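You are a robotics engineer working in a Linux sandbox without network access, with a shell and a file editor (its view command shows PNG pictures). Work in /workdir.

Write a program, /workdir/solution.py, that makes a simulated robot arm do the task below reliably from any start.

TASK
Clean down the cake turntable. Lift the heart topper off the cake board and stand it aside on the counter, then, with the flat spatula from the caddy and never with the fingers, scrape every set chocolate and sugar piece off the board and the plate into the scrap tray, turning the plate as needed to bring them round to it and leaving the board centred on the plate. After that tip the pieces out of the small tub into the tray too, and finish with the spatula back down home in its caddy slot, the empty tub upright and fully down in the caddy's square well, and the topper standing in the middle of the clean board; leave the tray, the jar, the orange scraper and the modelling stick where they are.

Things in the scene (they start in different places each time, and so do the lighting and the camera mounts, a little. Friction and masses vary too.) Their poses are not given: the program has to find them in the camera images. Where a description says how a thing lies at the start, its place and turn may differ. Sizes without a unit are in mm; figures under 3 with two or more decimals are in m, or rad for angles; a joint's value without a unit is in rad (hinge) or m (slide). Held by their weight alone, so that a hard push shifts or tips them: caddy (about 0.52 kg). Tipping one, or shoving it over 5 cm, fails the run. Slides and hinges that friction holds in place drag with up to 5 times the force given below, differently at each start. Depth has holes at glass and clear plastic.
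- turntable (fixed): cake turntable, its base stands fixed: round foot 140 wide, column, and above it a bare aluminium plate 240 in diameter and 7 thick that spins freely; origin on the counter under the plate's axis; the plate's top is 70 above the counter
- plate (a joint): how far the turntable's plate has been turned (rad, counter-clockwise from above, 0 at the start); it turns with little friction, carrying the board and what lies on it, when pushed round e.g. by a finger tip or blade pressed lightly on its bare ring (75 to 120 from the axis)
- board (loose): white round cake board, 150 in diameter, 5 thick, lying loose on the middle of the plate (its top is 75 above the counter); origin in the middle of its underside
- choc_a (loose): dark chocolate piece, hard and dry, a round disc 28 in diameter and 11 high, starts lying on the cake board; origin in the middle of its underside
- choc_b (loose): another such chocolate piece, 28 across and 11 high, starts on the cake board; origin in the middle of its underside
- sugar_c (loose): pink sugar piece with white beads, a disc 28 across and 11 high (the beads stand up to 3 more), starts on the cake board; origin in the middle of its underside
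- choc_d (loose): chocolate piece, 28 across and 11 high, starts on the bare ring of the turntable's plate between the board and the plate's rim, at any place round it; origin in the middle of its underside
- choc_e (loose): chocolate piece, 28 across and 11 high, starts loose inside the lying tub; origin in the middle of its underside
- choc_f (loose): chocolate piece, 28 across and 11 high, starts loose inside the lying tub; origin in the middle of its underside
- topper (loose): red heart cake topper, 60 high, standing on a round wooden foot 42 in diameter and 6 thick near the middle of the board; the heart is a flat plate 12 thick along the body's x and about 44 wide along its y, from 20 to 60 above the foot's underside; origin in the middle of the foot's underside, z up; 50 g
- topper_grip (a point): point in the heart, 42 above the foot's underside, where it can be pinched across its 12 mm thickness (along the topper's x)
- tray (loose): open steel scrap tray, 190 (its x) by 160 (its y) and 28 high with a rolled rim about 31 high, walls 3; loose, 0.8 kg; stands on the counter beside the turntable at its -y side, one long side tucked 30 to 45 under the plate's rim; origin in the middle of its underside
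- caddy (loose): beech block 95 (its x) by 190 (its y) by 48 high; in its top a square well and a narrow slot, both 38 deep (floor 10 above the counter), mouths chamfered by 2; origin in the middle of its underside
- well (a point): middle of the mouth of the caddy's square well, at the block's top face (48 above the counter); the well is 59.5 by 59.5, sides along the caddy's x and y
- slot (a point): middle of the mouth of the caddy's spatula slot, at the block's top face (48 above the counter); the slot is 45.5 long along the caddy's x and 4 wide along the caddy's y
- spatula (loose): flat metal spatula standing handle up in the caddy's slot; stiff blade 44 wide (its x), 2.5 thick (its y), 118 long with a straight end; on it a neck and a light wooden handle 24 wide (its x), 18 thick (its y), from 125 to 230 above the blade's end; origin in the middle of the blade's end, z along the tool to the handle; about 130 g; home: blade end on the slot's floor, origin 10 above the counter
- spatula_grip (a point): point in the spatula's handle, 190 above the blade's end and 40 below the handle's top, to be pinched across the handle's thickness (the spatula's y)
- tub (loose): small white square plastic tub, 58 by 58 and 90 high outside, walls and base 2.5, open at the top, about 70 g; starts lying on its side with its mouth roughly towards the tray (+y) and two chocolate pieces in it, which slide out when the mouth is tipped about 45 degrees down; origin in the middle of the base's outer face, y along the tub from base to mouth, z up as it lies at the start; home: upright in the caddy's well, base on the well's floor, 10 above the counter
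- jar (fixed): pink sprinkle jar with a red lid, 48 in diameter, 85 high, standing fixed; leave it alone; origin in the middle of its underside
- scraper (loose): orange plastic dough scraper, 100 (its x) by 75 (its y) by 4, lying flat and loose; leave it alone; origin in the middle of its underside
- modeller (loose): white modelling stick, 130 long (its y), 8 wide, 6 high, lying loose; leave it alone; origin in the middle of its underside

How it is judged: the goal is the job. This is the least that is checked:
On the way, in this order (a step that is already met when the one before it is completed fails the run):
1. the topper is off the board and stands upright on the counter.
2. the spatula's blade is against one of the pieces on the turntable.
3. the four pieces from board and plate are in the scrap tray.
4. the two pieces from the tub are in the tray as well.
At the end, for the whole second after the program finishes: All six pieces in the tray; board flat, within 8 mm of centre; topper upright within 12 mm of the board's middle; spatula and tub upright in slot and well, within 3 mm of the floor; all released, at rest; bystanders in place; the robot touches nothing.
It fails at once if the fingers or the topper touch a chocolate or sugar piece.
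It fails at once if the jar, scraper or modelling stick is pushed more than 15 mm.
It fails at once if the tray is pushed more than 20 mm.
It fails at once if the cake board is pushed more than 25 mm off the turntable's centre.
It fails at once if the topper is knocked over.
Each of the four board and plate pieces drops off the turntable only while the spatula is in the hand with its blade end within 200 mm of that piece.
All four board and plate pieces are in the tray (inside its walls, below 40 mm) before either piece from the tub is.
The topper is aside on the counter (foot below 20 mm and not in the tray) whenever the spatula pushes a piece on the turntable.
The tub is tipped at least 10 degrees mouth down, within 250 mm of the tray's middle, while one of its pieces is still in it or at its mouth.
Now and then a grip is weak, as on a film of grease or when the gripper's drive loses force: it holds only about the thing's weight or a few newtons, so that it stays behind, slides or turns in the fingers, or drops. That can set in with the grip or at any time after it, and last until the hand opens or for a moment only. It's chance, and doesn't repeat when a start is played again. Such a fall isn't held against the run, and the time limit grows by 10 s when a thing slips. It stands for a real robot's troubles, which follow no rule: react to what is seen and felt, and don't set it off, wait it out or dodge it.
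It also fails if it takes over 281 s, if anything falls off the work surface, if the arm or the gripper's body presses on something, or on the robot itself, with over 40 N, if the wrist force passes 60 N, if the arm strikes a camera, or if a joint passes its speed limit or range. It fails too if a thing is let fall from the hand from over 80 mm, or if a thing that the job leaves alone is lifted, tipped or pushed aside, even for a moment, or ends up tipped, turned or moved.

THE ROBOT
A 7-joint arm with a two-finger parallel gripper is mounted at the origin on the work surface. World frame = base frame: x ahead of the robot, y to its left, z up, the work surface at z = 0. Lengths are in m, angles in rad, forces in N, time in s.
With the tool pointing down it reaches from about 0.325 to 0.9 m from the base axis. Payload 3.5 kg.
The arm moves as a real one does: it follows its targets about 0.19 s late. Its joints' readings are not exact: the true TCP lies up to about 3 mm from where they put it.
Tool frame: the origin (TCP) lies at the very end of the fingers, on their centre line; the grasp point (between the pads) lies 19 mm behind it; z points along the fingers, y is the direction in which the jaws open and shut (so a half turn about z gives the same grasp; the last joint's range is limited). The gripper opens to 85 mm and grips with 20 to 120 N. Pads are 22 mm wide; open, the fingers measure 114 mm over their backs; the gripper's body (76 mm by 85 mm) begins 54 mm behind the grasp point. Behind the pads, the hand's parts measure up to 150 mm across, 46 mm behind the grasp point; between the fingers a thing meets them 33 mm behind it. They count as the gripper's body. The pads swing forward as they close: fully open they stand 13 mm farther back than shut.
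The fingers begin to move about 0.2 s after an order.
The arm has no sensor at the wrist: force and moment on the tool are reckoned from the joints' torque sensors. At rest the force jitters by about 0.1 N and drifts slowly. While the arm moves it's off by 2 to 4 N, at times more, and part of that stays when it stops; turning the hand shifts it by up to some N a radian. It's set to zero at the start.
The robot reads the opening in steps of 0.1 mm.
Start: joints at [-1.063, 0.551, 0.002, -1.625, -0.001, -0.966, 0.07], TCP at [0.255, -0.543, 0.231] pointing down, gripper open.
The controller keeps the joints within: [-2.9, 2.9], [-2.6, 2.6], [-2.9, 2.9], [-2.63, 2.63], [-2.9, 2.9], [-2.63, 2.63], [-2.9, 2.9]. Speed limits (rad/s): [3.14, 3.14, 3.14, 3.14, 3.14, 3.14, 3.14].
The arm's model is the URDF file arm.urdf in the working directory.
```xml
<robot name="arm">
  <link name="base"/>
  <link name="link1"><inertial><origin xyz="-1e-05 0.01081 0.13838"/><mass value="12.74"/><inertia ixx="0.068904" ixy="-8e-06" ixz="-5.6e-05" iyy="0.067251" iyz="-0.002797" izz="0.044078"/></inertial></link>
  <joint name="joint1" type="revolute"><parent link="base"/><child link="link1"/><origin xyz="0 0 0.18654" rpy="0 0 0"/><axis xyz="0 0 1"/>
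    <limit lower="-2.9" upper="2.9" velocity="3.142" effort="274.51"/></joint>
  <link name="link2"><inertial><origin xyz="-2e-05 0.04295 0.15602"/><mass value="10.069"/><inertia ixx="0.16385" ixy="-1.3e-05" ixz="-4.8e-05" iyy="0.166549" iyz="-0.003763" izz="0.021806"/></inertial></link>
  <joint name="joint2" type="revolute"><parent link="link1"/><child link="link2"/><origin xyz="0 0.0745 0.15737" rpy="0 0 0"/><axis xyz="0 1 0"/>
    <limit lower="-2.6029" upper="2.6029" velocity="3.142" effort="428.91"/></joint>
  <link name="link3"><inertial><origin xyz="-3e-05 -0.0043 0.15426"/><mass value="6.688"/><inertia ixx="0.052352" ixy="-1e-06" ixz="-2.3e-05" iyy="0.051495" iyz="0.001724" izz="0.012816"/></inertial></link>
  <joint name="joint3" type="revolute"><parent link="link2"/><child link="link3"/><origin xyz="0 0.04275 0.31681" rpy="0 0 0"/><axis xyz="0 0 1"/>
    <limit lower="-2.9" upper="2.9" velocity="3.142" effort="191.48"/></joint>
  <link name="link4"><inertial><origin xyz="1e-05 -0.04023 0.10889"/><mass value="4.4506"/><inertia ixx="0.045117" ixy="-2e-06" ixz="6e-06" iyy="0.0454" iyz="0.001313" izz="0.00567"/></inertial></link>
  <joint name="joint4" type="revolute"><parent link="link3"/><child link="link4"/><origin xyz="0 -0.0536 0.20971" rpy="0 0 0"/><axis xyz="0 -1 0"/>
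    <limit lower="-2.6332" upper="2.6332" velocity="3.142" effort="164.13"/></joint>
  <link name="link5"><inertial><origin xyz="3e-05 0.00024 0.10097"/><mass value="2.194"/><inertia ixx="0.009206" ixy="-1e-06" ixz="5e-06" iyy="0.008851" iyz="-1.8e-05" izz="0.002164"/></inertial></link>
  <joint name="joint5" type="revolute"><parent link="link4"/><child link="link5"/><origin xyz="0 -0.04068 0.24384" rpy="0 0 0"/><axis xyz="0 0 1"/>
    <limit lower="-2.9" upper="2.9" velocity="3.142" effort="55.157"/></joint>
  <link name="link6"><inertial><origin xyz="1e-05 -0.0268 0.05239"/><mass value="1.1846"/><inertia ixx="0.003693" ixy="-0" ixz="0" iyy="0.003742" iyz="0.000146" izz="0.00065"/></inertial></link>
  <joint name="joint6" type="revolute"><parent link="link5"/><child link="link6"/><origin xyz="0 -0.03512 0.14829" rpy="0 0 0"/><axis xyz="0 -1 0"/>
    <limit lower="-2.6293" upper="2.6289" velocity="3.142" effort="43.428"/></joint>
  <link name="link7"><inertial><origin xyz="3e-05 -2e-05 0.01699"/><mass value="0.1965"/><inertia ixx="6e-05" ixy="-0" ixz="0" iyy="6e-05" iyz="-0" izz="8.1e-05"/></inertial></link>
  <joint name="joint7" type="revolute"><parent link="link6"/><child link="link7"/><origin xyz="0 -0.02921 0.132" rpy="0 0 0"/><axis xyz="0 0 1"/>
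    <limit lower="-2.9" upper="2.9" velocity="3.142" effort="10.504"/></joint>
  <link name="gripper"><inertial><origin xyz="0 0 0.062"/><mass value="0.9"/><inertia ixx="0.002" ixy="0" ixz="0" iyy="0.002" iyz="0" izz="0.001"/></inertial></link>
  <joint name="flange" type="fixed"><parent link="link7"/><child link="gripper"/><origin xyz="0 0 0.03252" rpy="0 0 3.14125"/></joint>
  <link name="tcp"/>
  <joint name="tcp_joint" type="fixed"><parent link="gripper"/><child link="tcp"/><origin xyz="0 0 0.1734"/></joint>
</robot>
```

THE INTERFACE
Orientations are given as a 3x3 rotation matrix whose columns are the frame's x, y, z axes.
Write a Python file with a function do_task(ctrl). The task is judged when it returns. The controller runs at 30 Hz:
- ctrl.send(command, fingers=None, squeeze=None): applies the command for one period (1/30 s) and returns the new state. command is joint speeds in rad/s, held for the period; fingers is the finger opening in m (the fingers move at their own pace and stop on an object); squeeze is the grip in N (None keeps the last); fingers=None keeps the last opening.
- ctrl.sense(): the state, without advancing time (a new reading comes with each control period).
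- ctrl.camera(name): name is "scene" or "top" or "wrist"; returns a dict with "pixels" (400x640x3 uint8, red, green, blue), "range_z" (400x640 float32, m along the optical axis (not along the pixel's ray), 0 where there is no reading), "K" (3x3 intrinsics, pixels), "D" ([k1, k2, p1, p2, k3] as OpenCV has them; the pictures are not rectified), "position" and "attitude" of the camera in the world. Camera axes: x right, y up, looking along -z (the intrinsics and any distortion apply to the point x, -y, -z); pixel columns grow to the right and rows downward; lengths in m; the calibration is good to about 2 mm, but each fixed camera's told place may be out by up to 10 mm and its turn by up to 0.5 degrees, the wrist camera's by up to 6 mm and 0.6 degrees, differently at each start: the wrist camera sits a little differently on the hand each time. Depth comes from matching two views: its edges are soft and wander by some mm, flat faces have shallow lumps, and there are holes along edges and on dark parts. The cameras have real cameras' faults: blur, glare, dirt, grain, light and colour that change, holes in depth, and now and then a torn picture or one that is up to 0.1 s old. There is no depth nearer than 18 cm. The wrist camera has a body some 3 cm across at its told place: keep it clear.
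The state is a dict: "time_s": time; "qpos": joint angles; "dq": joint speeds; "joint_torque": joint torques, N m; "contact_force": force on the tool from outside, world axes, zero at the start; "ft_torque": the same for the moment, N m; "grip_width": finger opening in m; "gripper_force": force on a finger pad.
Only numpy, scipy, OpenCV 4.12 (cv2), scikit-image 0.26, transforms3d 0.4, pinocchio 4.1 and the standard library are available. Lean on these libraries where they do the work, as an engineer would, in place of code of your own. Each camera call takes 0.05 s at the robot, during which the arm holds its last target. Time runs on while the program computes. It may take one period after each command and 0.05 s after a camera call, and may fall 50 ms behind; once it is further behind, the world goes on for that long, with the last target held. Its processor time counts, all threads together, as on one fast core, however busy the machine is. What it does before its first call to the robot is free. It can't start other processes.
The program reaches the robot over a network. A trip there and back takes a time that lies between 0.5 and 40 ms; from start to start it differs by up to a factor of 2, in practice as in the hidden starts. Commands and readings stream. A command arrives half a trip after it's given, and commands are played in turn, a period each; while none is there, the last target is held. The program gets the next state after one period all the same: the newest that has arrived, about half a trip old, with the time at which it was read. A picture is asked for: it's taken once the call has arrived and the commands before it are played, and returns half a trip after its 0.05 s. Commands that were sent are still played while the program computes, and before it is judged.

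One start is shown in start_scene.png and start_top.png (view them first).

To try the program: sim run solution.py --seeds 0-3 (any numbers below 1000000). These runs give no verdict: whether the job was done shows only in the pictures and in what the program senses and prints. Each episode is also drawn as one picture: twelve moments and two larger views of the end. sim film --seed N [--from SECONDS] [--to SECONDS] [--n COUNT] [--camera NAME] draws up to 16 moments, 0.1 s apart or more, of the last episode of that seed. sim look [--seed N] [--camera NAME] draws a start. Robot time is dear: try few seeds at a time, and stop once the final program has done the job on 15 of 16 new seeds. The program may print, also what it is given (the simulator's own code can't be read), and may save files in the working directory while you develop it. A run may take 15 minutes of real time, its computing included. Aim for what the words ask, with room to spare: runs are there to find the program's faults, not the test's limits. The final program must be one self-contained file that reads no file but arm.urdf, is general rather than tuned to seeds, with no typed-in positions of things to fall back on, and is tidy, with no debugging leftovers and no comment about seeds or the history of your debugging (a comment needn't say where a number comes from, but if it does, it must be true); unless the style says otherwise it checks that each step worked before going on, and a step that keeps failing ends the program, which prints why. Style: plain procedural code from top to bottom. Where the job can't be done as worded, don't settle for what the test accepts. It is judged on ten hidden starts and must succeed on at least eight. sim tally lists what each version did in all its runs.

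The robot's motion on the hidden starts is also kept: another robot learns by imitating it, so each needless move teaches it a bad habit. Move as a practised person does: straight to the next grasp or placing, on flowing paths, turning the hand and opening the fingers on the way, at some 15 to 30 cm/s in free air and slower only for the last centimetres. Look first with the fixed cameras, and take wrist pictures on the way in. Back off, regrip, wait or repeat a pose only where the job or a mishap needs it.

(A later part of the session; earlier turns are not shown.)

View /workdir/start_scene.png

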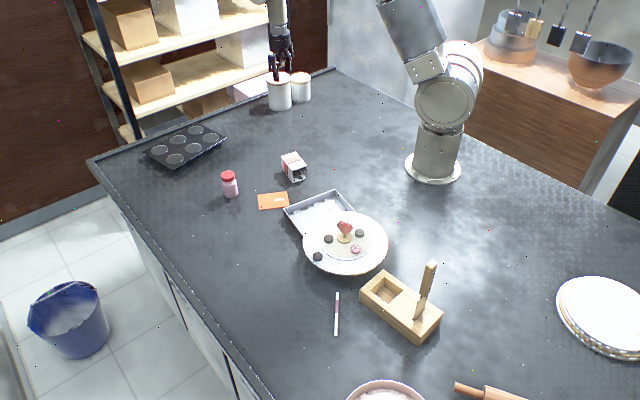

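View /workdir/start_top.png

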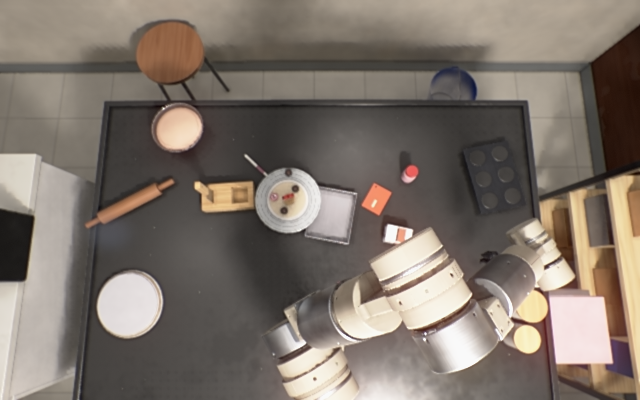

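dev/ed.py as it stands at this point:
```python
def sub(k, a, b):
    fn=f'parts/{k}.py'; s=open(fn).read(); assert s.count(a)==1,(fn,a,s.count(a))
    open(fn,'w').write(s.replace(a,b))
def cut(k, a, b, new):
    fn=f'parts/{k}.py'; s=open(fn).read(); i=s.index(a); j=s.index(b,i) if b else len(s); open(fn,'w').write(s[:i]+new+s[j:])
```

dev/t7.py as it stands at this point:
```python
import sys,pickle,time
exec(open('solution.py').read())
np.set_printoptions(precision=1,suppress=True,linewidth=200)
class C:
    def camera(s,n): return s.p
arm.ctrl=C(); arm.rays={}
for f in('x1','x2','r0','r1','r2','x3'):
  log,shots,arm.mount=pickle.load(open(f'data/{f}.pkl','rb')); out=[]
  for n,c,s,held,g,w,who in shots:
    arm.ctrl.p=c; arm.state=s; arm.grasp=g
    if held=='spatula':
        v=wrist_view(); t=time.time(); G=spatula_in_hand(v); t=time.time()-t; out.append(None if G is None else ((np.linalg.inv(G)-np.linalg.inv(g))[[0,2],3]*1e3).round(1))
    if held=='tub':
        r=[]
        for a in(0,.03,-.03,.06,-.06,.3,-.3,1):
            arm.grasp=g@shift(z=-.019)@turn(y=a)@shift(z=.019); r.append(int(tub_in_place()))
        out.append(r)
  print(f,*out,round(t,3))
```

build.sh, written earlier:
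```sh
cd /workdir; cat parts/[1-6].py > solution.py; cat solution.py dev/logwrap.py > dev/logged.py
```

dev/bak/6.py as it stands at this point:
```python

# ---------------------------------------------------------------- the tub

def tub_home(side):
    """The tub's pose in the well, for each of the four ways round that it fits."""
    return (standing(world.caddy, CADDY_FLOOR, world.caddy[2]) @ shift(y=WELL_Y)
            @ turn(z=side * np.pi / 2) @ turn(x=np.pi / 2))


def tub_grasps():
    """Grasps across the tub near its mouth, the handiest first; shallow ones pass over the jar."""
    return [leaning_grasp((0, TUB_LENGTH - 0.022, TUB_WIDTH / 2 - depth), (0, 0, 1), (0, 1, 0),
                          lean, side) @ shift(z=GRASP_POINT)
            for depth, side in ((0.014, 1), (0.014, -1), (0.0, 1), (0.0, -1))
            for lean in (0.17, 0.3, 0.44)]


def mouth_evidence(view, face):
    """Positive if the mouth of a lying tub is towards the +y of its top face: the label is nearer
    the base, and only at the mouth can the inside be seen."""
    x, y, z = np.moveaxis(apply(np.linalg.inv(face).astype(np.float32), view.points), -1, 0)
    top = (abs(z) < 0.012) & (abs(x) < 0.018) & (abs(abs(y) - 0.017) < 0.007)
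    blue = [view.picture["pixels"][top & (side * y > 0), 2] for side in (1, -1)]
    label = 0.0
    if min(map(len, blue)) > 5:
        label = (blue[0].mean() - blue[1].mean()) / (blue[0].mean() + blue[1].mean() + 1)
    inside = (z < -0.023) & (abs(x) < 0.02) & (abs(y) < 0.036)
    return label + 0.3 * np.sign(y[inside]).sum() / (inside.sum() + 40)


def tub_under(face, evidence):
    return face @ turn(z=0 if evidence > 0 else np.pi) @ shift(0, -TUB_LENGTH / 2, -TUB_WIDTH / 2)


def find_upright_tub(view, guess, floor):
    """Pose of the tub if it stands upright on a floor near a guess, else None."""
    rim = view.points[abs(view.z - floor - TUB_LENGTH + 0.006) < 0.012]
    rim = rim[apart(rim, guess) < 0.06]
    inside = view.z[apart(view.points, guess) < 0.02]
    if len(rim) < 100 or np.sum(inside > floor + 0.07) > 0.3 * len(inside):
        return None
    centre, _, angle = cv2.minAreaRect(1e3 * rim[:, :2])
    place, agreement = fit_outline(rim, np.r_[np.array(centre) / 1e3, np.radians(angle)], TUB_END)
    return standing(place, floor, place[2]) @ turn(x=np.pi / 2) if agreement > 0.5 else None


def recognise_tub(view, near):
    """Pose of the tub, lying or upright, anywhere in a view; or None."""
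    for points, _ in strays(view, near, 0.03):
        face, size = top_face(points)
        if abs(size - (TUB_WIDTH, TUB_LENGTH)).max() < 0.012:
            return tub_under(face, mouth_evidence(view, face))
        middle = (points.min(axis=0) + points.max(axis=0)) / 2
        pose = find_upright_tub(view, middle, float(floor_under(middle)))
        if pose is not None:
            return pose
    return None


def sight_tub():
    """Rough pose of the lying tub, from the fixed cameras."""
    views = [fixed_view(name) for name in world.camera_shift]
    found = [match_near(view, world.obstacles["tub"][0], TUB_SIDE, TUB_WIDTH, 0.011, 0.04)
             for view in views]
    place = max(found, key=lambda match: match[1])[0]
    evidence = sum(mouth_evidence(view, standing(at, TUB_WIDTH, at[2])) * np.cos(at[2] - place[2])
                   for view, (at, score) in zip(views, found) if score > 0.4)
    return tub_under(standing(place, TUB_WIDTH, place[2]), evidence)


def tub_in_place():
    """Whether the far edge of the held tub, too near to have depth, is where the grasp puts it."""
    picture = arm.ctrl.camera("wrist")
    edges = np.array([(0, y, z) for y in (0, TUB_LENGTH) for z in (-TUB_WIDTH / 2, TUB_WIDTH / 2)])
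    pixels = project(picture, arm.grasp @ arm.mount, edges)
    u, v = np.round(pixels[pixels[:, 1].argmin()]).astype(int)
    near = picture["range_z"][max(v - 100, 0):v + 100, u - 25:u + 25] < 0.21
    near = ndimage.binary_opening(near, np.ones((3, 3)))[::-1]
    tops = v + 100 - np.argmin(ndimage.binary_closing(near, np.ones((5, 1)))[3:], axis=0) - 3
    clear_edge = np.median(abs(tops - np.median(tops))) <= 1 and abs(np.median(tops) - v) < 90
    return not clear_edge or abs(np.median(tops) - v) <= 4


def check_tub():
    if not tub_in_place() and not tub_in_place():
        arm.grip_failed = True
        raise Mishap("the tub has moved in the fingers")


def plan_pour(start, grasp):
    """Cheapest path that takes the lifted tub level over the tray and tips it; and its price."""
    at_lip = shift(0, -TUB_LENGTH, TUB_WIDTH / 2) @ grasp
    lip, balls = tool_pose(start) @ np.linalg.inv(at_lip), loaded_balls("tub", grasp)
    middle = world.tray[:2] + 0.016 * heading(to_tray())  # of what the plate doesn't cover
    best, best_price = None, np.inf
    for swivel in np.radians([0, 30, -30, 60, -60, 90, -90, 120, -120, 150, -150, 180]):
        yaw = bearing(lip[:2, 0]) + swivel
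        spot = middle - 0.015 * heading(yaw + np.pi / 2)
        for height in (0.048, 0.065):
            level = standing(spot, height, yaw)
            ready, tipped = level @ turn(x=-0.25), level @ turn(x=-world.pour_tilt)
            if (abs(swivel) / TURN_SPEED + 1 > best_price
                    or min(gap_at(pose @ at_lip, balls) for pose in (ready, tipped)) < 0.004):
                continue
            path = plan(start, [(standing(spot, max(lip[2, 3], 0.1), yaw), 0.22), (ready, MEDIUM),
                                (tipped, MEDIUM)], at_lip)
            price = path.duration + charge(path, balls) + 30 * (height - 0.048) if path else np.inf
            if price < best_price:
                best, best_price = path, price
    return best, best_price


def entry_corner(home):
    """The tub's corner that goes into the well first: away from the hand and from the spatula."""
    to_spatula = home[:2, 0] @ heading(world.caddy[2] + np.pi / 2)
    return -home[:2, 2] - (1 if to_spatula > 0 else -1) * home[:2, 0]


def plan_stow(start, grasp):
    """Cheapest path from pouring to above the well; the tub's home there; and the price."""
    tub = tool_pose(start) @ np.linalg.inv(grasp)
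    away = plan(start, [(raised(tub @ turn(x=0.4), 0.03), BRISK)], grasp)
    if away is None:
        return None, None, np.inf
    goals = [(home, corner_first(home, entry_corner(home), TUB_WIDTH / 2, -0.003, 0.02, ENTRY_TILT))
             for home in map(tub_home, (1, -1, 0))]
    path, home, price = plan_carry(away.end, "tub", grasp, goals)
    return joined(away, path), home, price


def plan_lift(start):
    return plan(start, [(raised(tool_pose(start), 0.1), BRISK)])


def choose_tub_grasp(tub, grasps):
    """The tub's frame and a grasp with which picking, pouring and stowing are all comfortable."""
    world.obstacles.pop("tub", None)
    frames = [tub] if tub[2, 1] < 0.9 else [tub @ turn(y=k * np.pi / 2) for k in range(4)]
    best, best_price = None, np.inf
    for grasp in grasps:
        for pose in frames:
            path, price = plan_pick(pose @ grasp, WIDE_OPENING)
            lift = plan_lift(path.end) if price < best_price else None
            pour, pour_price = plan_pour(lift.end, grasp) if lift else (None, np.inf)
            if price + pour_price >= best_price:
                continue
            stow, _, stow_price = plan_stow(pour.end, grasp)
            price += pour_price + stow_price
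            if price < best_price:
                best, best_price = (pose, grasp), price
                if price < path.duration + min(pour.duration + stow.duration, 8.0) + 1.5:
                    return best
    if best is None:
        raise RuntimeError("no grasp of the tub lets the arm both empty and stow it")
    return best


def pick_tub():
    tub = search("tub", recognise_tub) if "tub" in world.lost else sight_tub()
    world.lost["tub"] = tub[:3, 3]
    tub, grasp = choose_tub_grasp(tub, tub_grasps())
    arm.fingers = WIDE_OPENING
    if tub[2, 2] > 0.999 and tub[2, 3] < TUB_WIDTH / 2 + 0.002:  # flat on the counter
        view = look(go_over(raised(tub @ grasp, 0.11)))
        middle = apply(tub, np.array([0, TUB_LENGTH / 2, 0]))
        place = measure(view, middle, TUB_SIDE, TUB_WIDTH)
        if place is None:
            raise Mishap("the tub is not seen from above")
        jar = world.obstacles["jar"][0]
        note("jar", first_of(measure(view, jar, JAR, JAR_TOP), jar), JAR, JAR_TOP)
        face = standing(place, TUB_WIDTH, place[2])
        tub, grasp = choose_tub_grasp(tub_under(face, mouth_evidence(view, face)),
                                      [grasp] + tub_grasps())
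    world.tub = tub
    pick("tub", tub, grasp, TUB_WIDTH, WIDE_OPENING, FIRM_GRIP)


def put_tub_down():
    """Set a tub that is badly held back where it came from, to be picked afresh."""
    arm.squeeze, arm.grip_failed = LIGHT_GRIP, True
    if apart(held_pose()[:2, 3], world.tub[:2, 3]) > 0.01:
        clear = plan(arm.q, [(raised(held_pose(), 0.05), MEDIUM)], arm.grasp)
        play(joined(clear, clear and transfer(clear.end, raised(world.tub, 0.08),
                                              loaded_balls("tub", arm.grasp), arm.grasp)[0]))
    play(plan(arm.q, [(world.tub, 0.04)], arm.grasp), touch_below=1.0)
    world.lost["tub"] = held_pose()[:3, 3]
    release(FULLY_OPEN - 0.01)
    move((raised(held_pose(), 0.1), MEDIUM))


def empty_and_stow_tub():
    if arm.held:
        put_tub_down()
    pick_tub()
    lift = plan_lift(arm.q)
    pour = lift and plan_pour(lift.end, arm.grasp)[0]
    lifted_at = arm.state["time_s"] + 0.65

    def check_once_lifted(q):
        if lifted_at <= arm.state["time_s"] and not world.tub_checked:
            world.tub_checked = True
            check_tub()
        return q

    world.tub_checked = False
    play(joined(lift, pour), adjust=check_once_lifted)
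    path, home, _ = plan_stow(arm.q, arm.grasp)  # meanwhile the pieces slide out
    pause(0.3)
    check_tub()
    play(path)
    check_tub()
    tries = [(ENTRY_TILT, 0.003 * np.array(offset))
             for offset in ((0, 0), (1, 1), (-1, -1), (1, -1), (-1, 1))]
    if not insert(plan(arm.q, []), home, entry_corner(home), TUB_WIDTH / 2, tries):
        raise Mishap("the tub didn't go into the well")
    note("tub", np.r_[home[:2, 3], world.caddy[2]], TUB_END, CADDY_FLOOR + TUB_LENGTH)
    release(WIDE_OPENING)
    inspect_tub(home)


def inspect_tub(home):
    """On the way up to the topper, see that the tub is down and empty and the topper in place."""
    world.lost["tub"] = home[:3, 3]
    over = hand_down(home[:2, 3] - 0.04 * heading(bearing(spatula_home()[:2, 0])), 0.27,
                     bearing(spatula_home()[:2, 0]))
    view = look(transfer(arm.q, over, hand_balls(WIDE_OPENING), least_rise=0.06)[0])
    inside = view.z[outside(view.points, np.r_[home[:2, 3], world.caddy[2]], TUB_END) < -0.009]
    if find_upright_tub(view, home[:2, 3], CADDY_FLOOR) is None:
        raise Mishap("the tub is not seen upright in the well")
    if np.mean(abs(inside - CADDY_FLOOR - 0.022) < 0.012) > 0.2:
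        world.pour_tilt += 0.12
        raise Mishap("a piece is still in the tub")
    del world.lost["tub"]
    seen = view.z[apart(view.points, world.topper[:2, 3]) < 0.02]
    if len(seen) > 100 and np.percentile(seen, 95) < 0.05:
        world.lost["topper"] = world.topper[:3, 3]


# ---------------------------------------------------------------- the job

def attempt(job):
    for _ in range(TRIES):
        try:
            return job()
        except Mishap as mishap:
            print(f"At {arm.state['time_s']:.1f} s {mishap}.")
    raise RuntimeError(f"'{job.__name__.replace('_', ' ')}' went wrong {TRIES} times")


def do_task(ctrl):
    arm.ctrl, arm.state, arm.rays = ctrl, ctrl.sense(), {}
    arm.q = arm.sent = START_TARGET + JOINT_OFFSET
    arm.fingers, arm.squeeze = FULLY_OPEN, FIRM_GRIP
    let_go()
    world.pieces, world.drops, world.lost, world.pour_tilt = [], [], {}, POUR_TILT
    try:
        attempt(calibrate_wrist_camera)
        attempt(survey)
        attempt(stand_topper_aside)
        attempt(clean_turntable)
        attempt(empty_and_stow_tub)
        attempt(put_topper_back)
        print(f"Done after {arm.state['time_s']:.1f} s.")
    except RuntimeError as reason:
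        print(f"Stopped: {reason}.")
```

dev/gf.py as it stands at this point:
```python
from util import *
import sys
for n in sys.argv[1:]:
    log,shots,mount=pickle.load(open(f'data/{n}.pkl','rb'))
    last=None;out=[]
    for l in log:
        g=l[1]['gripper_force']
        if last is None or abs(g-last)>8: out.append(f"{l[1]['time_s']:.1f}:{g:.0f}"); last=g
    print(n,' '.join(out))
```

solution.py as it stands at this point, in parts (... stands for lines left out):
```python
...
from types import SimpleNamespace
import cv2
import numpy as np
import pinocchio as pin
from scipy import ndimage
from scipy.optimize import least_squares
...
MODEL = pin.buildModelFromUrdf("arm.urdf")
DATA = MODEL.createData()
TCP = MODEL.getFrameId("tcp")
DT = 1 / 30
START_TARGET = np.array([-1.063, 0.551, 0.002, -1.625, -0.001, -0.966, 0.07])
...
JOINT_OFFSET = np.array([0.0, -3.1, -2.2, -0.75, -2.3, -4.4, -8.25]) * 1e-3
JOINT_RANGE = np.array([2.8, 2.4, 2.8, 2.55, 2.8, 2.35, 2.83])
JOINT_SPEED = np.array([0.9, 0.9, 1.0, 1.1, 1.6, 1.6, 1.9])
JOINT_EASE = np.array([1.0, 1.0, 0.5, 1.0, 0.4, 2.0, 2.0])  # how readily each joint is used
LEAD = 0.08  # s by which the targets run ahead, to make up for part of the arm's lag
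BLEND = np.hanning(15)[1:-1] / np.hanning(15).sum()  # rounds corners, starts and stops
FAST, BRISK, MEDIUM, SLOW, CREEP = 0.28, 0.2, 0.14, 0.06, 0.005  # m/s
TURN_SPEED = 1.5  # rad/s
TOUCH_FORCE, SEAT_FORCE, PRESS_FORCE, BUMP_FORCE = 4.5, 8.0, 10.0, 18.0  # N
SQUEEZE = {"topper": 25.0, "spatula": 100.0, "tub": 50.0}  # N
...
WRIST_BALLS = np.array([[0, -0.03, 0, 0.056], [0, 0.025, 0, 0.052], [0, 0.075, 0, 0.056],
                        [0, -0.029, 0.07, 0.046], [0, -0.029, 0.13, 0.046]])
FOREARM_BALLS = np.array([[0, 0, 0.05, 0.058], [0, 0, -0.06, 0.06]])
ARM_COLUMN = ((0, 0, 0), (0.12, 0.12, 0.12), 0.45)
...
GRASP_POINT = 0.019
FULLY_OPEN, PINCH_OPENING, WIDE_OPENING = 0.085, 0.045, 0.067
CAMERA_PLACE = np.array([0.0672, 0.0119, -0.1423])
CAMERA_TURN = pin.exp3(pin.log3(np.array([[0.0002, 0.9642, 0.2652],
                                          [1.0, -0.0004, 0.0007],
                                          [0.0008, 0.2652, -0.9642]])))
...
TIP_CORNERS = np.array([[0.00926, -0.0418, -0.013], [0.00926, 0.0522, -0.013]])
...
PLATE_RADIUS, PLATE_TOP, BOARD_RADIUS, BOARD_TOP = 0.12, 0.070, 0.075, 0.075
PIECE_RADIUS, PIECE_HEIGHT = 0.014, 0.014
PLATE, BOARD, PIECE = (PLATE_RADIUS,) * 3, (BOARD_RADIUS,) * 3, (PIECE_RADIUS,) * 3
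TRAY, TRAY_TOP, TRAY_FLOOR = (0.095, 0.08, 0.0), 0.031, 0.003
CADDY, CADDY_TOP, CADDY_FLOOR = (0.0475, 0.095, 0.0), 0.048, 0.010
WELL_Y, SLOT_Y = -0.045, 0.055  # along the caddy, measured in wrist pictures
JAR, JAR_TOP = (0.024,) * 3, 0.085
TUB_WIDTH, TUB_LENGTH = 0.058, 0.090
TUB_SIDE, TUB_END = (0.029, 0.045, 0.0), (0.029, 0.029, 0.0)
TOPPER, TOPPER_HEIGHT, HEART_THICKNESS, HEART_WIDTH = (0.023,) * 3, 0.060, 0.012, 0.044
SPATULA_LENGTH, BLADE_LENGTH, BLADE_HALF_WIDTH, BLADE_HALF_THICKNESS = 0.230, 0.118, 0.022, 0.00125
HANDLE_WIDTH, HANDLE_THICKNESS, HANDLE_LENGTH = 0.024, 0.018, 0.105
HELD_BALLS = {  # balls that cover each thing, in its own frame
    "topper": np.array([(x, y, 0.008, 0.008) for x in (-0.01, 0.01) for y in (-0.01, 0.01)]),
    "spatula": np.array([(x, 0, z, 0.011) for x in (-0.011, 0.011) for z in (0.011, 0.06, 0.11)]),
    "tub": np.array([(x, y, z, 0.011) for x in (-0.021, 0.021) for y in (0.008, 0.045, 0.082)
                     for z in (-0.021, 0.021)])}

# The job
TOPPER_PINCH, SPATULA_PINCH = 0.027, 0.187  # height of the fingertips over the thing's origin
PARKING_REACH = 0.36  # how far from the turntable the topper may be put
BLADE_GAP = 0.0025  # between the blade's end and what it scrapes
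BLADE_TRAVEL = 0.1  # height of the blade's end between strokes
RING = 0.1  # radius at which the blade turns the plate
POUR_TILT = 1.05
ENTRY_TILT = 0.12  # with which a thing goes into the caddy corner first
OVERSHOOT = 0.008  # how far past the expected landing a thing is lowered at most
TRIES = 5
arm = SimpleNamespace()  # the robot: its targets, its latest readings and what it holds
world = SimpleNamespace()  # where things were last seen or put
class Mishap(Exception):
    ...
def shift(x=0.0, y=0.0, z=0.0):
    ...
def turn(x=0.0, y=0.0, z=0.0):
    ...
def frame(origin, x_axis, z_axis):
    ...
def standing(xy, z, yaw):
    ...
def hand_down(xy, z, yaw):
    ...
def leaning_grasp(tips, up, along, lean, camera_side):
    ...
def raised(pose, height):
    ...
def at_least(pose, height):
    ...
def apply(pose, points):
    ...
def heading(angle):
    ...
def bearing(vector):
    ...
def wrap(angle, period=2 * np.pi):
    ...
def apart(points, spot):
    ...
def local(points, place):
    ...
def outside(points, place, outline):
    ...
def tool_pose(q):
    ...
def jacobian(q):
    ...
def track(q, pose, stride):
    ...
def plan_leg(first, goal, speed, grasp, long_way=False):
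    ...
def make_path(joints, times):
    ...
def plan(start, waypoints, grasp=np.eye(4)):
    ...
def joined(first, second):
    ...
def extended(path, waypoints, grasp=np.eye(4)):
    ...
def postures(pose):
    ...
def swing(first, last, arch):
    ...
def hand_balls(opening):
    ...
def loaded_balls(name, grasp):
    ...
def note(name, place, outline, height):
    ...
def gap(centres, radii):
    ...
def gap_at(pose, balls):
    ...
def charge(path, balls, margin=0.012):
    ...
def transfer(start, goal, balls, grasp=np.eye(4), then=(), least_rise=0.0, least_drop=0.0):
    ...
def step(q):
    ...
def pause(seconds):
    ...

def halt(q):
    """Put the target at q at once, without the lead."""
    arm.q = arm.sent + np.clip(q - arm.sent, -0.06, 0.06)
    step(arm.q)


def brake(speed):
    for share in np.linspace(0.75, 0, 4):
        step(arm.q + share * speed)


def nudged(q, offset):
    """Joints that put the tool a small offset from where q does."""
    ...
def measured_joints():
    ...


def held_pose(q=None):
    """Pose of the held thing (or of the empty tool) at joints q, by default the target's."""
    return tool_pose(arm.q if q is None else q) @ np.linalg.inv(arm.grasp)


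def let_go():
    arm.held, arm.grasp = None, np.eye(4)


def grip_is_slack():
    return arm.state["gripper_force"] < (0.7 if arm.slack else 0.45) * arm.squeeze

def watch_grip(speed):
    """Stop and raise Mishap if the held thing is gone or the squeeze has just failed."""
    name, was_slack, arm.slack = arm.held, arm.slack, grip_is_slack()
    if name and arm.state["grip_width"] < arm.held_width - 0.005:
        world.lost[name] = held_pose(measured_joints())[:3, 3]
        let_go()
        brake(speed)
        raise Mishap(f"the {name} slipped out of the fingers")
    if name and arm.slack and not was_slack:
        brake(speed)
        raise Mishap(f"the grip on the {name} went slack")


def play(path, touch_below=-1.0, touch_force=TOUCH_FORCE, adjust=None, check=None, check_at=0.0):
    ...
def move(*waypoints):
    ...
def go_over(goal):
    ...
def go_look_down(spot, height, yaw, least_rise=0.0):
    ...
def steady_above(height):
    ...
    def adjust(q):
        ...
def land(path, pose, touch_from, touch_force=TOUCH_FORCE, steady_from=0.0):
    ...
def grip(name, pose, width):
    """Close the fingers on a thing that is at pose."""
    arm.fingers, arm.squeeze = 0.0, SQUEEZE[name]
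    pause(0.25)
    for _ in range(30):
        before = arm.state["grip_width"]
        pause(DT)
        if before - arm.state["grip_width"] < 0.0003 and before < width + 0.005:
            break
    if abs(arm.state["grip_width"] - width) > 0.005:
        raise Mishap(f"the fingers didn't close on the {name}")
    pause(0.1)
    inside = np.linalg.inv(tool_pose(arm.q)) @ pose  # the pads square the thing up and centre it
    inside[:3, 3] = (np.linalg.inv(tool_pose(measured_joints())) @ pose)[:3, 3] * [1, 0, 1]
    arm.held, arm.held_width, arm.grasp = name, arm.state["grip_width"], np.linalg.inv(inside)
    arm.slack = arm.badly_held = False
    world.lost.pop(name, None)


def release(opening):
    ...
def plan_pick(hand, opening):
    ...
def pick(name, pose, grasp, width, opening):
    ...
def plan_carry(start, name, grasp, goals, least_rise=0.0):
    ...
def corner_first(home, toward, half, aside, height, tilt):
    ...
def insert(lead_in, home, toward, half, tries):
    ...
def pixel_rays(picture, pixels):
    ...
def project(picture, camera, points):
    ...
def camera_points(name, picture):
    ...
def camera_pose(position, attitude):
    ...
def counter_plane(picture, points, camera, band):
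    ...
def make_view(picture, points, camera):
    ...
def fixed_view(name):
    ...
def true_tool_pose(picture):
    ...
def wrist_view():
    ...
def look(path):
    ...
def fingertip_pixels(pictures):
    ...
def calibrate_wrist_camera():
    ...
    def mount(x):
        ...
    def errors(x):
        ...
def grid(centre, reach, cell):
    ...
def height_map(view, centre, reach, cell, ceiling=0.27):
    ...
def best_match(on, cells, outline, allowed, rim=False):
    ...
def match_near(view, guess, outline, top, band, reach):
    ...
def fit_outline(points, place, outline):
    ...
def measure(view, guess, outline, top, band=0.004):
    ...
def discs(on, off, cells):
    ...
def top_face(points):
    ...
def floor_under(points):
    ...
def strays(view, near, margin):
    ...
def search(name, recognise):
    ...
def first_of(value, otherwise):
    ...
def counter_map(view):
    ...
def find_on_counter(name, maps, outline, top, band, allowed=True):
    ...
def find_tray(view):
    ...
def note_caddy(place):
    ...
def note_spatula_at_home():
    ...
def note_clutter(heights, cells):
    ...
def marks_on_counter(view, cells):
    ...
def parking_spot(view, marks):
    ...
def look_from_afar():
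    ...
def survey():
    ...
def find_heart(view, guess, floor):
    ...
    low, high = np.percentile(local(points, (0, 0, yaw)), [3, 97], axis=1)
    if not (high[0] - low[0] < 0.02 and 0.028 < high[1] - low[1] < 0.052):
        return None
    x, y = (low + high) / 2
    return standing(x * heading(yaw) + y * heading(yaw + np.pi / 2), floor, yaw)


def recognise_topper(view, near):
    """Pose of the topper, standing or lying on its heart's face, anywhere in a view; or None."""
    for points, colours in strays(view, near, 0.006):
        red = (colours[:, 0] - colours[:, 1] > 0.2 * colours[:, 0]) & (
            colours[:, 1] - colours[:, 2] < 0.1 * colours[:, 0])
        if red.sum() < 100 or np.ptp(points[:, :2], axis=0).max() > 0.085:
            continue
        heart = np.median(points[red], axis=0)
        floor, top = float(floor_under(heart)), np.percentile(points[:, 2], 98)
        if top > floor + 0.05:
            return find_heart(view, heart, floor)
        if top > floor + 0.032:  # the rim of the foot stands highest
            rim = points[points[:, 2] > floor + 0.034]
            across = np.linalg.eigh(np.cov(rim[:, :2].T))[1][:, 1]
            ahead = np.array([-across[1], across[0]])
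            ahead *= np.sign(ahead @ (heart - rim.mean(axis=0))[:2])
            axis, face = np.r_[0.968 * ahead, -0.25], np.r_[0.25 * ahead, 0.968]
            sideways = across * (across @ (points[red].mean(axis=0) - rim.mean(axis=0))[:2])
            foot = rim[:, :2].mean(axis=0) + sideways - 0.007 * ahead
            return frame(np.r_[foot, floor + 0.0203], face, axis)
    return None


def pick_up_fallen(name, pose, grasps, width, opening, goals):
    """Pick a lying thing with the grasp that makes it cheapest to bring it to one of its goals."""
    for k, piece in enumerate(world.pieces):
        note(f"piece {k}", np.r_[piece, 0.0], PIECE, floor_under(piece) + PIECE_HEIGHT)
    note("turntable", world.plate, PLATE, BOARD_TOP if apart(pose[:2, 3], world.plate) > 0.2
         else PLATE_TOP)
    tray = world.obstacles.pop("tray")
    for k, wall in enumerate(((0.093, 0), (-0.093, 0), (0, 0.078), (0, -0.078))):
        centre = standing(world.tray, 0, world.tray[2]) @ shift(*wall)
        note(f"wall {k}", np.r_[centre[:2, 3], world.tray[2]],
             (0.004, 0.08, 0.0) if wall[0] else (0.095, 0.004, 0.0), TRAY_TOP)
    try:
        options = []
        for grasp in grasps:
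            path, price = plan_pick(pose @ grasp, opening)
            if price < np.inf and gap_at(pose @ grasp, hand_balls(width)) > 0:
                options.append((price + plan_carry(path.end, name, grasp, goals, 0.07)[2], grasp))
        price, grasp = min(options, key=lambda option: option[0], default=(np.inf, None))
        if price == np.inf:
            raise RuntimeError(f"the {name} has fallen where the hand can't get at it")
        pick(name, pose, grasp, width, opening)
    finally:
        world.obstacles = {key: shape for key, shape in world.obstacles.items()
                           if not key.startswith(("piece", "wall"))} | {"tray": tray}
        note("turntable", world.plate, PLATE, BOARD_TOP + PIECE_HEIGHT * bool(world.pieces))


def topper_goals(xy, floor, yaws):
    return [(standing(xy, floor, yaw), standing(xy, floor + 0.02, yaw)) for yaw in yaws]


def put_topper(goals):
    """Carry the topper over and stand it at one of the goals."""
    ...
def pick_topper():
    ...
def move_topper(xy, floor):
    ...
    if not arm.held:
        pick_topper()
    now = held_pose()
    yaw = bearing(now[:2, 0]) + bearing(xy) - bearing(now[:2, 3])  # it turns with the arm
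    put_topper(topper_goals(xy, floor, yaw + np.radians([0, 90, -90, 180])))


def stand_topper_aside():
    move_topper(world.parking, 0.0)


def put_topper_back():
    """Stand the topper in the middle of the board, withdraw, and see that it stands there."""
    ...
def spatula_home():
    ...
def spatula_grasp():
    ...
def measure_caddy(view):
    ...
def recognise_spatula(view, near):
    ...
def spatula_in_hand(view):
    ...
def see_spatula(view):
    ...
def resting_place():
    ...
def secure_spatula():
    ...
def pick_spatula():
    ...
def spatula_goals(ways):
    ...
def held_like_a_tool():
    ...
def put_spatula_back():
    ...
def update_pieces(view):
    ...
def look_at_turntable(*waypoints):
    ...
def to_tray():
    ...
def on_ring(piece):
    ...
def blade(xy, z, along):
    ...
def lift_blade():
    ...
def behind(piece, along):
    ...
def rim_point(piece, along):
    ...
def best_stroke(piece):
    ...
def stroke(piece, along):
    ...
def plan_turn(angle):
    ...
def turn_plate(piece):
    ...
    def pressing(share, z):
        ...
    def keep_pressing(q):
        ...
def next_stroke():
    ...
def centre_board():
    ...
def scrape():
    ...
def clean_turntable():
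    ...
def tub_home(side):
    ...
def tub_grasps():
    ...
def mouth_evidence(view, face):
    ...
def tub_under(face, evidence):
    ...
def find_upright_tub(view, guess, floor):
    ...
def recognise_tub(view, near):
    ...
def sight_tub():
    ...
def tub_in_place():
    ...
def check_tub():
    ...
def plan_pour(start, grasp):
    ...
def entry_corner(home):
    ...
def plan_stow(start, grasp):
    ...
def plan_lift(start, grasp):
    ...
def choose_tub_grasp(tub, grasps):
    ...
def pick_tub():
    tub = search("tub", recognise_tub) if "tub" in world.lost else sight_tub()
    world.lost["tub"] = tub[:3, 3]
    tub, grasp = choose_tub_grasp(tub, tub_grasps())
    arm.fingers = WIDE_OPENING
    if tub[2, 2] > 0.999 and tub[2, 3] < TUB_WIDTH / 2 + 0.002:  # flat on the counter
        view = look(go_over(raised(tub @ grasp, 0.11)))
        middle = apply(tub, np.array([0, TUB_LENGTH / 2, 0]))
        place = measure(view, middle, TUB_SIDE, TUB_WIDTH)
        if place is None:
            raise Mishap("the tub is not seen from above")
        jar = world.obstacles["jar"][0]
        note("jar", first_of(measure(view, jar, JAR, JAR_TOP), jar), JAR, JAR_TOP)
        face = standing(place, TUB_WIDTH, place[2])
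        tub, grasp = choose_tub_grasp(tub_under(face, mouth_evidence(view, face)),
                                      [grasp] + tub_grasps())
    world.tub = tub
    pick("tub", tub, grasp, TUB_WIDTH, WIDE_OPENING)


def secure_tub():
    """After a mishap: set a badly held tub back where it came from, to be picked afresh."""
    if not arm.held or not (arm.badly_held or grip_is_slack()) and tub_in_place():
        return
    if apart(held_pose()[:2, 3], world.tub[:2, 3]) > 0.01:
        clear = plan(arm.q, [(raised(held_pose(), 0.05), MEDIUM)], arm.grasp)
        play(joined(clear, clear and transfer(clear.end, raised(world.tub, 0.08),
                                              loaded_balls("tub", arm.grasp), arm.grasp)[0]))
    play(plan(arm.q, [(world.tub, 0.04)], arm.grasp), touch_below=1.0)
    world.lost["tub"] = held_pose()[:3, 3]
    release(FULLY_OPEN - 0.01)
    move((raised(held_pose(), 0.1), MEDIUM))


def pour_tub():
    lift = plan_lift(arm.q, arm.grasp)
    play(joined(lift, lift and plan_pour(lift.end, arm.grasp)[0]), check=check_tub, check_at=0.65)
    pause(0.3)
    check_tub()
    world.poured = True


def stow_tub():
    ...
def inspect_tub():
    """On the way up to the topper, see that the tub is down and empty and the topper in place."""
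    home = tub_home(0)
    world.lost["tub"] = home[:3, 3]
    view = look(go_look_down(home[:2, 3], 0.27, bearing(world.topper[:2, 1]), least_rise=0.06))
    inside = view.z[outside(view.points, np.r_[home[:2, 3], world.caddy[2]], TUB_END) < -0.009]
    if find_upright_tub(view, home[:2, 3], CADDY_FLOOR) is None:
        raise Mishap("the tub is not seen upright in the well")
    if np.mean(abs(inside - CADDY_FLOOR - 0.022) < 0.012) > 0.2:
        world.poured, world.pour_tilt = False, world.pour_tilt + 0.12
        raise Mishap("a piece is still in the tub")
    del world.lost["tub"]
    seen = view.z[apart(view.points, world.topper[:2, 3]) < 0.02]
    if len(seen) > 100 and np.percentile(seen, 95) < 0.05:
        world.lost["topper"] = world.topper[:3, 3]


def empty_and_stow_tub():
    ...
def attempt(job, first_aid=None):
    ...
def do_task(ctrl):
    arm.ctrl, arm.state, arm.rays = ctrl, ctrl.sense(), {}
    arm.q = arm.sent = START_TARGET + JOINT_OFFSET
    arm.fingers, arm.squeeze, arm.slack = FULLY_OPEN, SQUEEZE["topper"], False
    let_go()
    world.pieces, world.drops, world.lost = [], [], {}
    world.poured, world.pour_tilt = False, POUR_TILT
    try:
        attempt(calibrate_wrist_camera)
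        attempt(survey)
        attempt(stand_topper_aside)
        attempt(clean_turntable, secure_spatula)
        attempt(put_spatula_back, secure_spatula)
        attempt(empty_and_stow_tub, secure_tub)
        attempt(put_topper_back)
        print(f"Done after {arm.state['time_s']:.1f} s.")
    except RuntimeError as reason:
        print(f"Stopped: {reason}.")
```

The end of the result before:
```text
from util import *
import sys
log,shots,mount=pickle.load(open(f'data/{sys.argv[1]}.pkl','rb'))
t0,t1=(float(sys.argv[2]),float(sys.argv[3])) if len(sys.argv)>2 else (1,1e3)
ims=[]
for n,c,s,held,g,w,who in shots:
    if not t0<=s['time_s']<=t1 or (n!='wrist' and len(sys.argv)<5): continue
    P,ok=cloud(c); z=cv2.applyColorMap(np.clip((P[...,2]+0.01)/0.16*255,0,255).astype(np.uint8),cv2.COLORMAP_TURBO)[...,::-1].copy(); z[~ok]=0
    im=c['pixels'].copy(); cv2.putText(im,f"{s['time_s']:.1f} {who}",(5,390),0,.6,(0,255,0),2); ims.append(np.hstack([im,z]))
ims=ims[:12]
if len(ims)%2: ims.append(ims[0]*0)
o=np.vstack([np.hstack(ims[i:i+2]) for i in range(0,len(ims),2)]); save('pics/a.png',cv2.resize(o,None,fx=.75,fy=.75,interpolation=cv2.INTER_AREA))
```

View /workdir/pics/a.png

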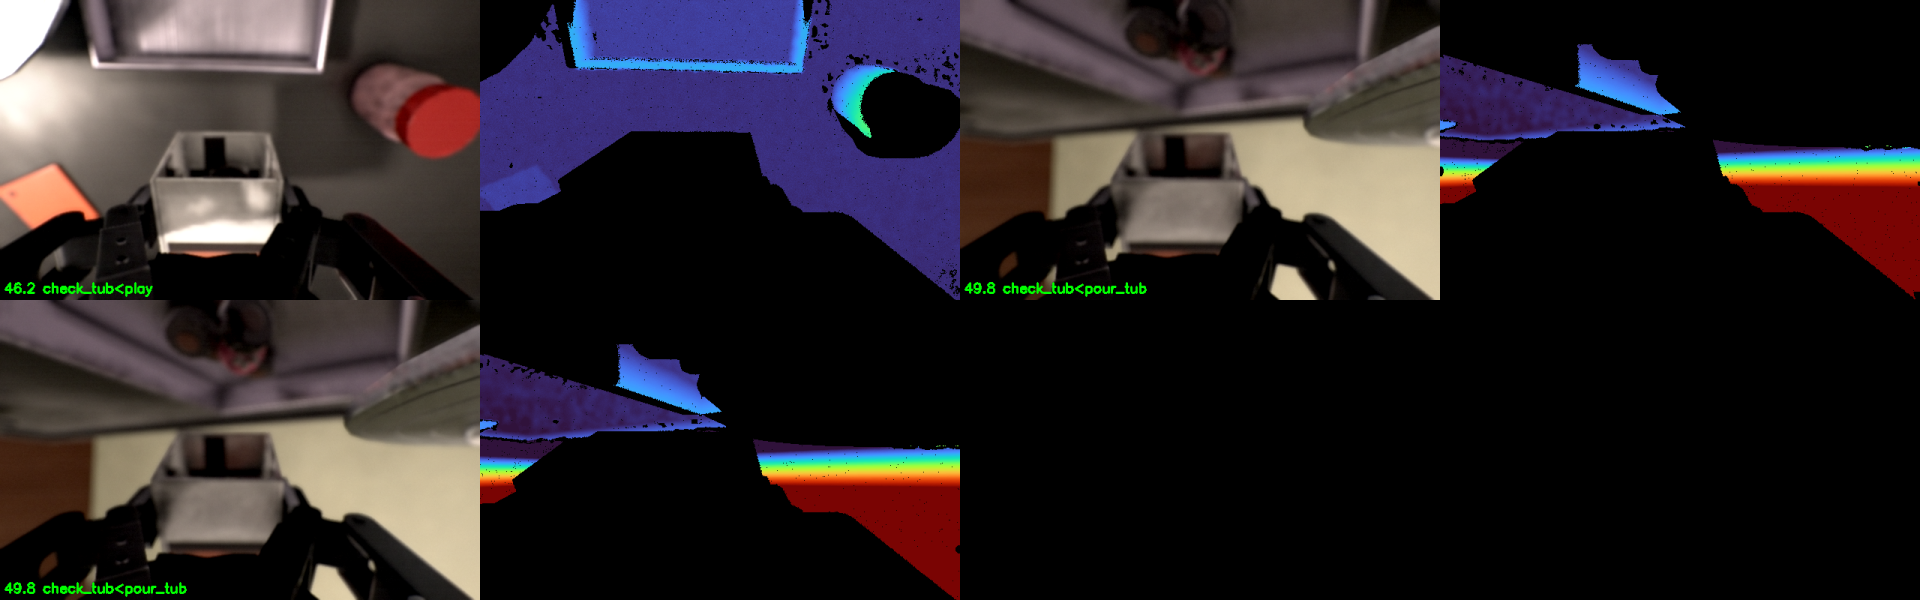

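```bash
cd /workdir && python3 - <<'E'
import sys; sys.path.insert(0,'dev')
from ed import *
sub(1,'''[(x, y, 0.008, 0.008) for x in (-0.01, 0.01) for y in (-0.01, 0.01)]),''','''[(0, 0, 0.006, 0.022)]),  # with room for it to slide down''')
cut(2,'def land(','def grip(','''def land(path, pose, touch_from, touch_force=TOUCH_FORCE, steady_from=0.0, check=None):
    """Follow a path and go on down until the held thing lands, which is expected from touch_from
    above a pose; slowly from there on if the thing is badly held. Return how far above the pose
    the grasp then puts it: -OVERSHOOT if nothing was felt, as when a weak grip gives way."""
    if path is None:
        raise Mishap("the arm can't reach where it has to go")
    stages = ((0.006, SLOW), (0.001, 0.02), (-OVERSHOOT, CREEP))
    if arm.badly_held:
        stages = ((touch_from, SLOW), (-OVERSHOOT, 0.012))
    last = [(raised(pose, above), speed) for above, speed in stages
            if pose[2, 3] + above < held_pose(path.end)[2, 3]]
    play(extended(path, last, arm.grasp), pose[2, 3] + touch_from + 0.01, touch_force,
         steady_above(pose[2, 3] + steady_from), check, path.duration - 0.1)
    return held_pose(measured_joints())[2, 3] - pose[2, 3]


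''')
sub(2,'''        brake(speed)
        raise Mishap(f"the grip on the {name} went slack")''','''        brake(speed)
        raise Mishap(f"the grip on the {name} went slack")''')
sub(2,'''    pause(0.1)
    inside''','''    pause(0.07)
    inside''')
cut(4,'def recognise_topper','def pick_up_fallen','''def redness(colours):
    return (colours[..., 0] - colours[..., 1]) / (colours[..., 0] + colours[..., 1] + 1.0)


def recognise_topper(view, near):
    """Pose of the topper anywhere in a view, or None. It stands, or lies on the rim of its foot
    and on an edge or a face of the heart; the axis that then points up is its y or its x."""
    for points, colours in strays(view, near, 0.006):
        red = redness(colours) > 0.3
        if red.sum() < 100 or np.ptp(points[:, :2], axis=0).max() > 0.085:
            continue
        top = np.percentile(points[red, 2], 95)
        heart = points[red & (points[:, 2] > top - 0.012)].mean(axis=0)
        floor = float(floor_under(heart))
        if top > floor + 0.052:
            return find_heart(view, heart, floor)
        rim = points[~red & (points[:, 2] > floor + 0.034)]
        rim = rim[apart(rim, heart) > 0.026]
        if len(rim) < 15:
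            continue
        foot = np.median(rim, axis=0)
        pose = standing(foot, floor + 0.021, bearing(heart - foot)) @ turn(y=np.pi / 2)
        if top > floor + 0.032:
            return pose @ shift(z=-0.003) @ turn(z=np.pi / 2)
        return pose @ turn(y=0.26) @ shift(z=-0.007) @ turn(z=np.pi)
    return None


def heart_in_hand():
    """How many rows of the wrist picture the edge of the pinched heart fills; more as it slides."""
    picture = arm.ctrl.camera("wrist")
    u, v = project(picture, arm.mount, np.array([[HEART_WIDTH / 2, 0, -0.02]]))[0].astype(int)
    strip = picture["pixels"][v - 40:v + 15, u - 8:u + 8].mean(axis=1)
    return np.clip((redness(strip) - 0.25) / 0.15, 0, 1).sum()


def check_topper():
    if abs(heart_in_hand() - arm.heart_rows) > 2.5:
        raise Mishap("the topper has slid in the fingers")


''')
cut(4,'def topper_goals','def stand_topper_aside','''def topper_goals(xy, floor, yaw):
    """Four ways round to stand the topper, coming from high enough for one that has slid."""
    poses = [standing(xy, floor, yaw + angle) for angle in np.radians([0, 90, -90, 180])]
    return [(pose, raised(pose, TOPPER_SLIDE if arm.badly_held else 0.02)) for pose in poses]


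def put_topper(xy, floor):
    """Carry the topper over and stand it on a floor at xy."""
    now = held_pose()
    yaw = bearing(now[:2, 0]) + bearing(xy) - bearing(now[:2, 3])  # it turns with the arm
    path, goal, _ = plan_carry(arm.q, "topper", arm.grasp, topper_goals(xy, floor, yaw))
    land(path, goal, TOPPER_SLIDE, check=None if arm.badly_held else check_topper)
    world.topper = goal
    note("topper", np.r_[goal[:2, 3], 0.0], TOPPER, floor + TOPPER_HEIGHT)
    release(max(PINCH_OPENING, arm.held_width + 0.018))


def stand_topper_up():
    """Pick the lying topper by the heart, from the side of its top, and stand it aside."""
    if world.topper[2, 1] > 0.9:
        width, opening = HEART_THICKNESS, PINCH_OPENING - 0.015
        grasps = [leaning_grasp((0, -0.006, 0.038), (0, 1, 0), (0, 0, 1), lean, side)
                  for lean in (0.8, 0.5, 0.3) for side in (1, -1)]
    else:
        width, opening = HEART_WIDTH, WIDE_OPENING
        grasps = [leaning_grasp((out, 0, 0.045), (1, 0, 0), (0, 0, 1), lean, side)
                  for out in (0.0, 0.003) for lean in (0.25, 0.45) for side in (1, -1)]
    pick_up_fallen("topper", world.topper, grasps, width, opening,
                   topper_goals(world.parking, 0.0, 0.0))
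    arm.badly_held = True
    put_topper(world.parking, 0.0)
    world.lost["topper"] = world.topper[:3, 3]


def pick_topper():
    """Pinch the topper from above; one that has fallen over is first stood up again."""
    if "topper" in world.lost:
        world.topper = search("topper", recognise_topper)
    if world.topper[2, 2] < 0.9:
        stand_topper_up()
        world.topper = search("topper", recognise_topper)
    if world.topper[2, 2] < 0.9:
        raise Mishap("the topper fell over again")
    note("turntable", world.plate, PLATE, BOARD_TOP)  # the fingertips stay well above the pieces
    world.obstacles.pop("topper", None)
    grasp = min((hand_down((0, 0), TOPPER_PINCH, side * np.pi / 2) for side in (1, -1)),
                key=lambda grasp: plan_pick(world.topper @ grasp, PINCH_OPENING)[1])
    try:
        pick("topper", world.topper, grasp, HEART_THICKNESS, PINCH_OPENING)
    finally:
        note("turntable", world.plate, PLATE, BOARD_TOP + PIECE_HEIGHT * bool(world.pieces))
    arm.heart_rows = heart_in_hand()


def secure_topper():
    """After a mishap: if the grip is slack as the topper is lifted, set it down and pinch afresh;
    in any case it may have slid."""
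    arm.badly_held = True
    if arm.held and grip_is_slack() and apart(held_pose()[:2, 3], world.topper[:2, 3]) < 0.004:
        hand = world.topper @ arm.grasp
        land(plan(arm.q, []), world.topper, TOPPER_SLIDE)
        world.lost["topper"] = world.topper[:3, 3]
        release(arm.held_width + 0.012)
        move((hand, SLOW))
        grip("topper", world.topper, arm.held_width)
        arm.heart_rows = heart_in_hand()


def move_topper(xy, floor):
    if not arm.held:
        pick_topper()
    put_topper(xy, floor)


''')
sub(1,'PARKING_REACH =','TOPPER_SLIDE = 0.032  # how far it can slide down without leaving the fingers\nPARKING_REACH =')
sub(6,'attempt(stand_topper_aside)','attempt(stand_topper_aside, secure_topper)')
sub(6,'attempt(put_topper_back)','attempt(put_topper_back, secure_topper)')
sub(6,'''    pause(0.3)
    check_tub()
''','''    pause(0.35)
''')
sub(6,'''    world.tub = tub
''','''    world.tub, world.poured = tub, False
''')
sub(6,'        world.poured, world.pour_tilt = False, world.pour_tilt + 0.12\n','        world.pour_tilt += 0.12\n')
sub(6,'''    world.pieces, world.drops, world.lost = [], [], {}
    world.poured, world.pour_tilt = False, POUR_TILT
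''','''    world.pieces, world.drops, world.lost, world.pour_tilt = [], [], {}, POUR_TILT
''')
sub(6,'''FULLY_OPEN, SQUEEZE["topper"], False
''','''FULLY_OPEN, SQUEEZE["topper"], False
''')
cut(6,'    if apart(held_pose()[:2, 3], world.tub','    world.lost["tub"] = held_pose()','''    arm.badly_held, path = True, plan(arm.q, [])
    if apart(held_pose()[:2, 3], world.tub[:2, 3]) > 0.01:
        path = transfer(arm.q, raised(world.tub, 0.08), loaded_balls("tub", arm.grasp), arm.grasp,
                        least_rise=0.05)[0]
    land(path, world.tub, 0.05)
''')
sub(2,'''def let_go():
    arm.held, arm.grasp = None, np.eye(4)''','''def let_go():
    arm.held, arm.grasp, arm.badly_held = None, np.eye(4), False''')
sub(2,'    arm.slack = arm.badly_held = False\n','    arm.slack = arm.badly_held = False\n')
E
sh dev/build.sh
cat > dev/t7.py <<'E'
import sys,pickle,glob; sys.path.insert(0,'.')
import solution as S
from solution import *
np.set_printoptions(precision=3,suppress=True,linewidth=200)
for n in ['r%d'%k for k in range(8)]+['i2','i3','i5']:
    log,shots,mount=pickle.load(open(f'data/{n}.pkl','rb')); out=n
    for nm,p,st,held,g,w,who in shots:
        if held=='tub':
            edges = np.array([(0, y, z) for y in (0, TUB_LENGTH) for z in (-TUB_WIDTH / 2, TUB_WIDTH / 2)])
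            px = project(p, g @ mount, edges); u, v = np.round(px[px[:, 1].argmin()]).astype(int)
            f=lambda v:(lambda pr:abs(pr[4:]-pr[:-4]).max())(p['pixels'][v-5:v+6,u-25:u+25].mean(axis=1))
            out+=f" | {st['time_s']:.0f}: {f(v):3.0f} ({f(v+12):.0f} {f(v+22):.0f} {f(v+35):.0f})"
    print(out)
log,shots,mount=pickle.load(open('data/i3.pkl','rb'))
nm,p,st,held,g,w,who=shots[-1]; vars(world).update(w); arm.state=st; arm.mount=mount; arm.rays={}; arm.ctrl=SimpleNamespace(camera=lambda n:p)
v=wrist_view(); print(recognise_topper(v,world.lost['topper']))
E
python3 dev/t7.py
```

```text
r0 | 48:  93 (0 0 0) | 50:  56 (0 0 0) | 53:  73 (3 2 1)
r1 | 51: 118 (77 10 11) | 54:  19 (2 1 0) | 57: 165 (42 3 2)
r2 | 41: 123 (50 3 21) | 44:  49 (14 3 1) | 47: 149 (73 1 8)
r3 | 44:  76 (62 9 10) | 48:  40 (26 4 1) | 51: 199 (92 1 2)
r4 | 43: 153 (76 5 49) | 48:  76 (22 1 2) | 52: 112 (51 3 3)
r5 | 43:  45 (14 4 8) | 46:  51 (1 1 3) | 50: 178 (5 2 3)
r6 | 42: 117 (64 8 33) | 46:  54 (20 12 6) | 49: 148 (73 5 5)
r7 | 43:  48 (29 9 6) | 47:  28 (18 2 4) | 50:  95 (56 4 3)
i2 | 61: 111 (49 3 20) | 64:  37 (11 4 3) | 66: 138 (69 1 9)
i3 | 44:  48 (6 10 9) | 50:  63 (50 9 9) | 54:  23 (36 8 2) | 57: 174 (61 2 2)
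i5 | 46:  52 (19 5 8) | 50:  42 (6 4 3) | 50:  44 (6 4 2) | 57: 111 (31 10 18) | 61:  42 (14 1 3) | 65: 177 (23 2 3)
[[ 0.82   0.     0.573  0.329]
 [ 0.573  0.    -0.82   0.264]
 [-0.     1.     0.     0.021]
 [ 0.     0.     0.     1.   ]]
```

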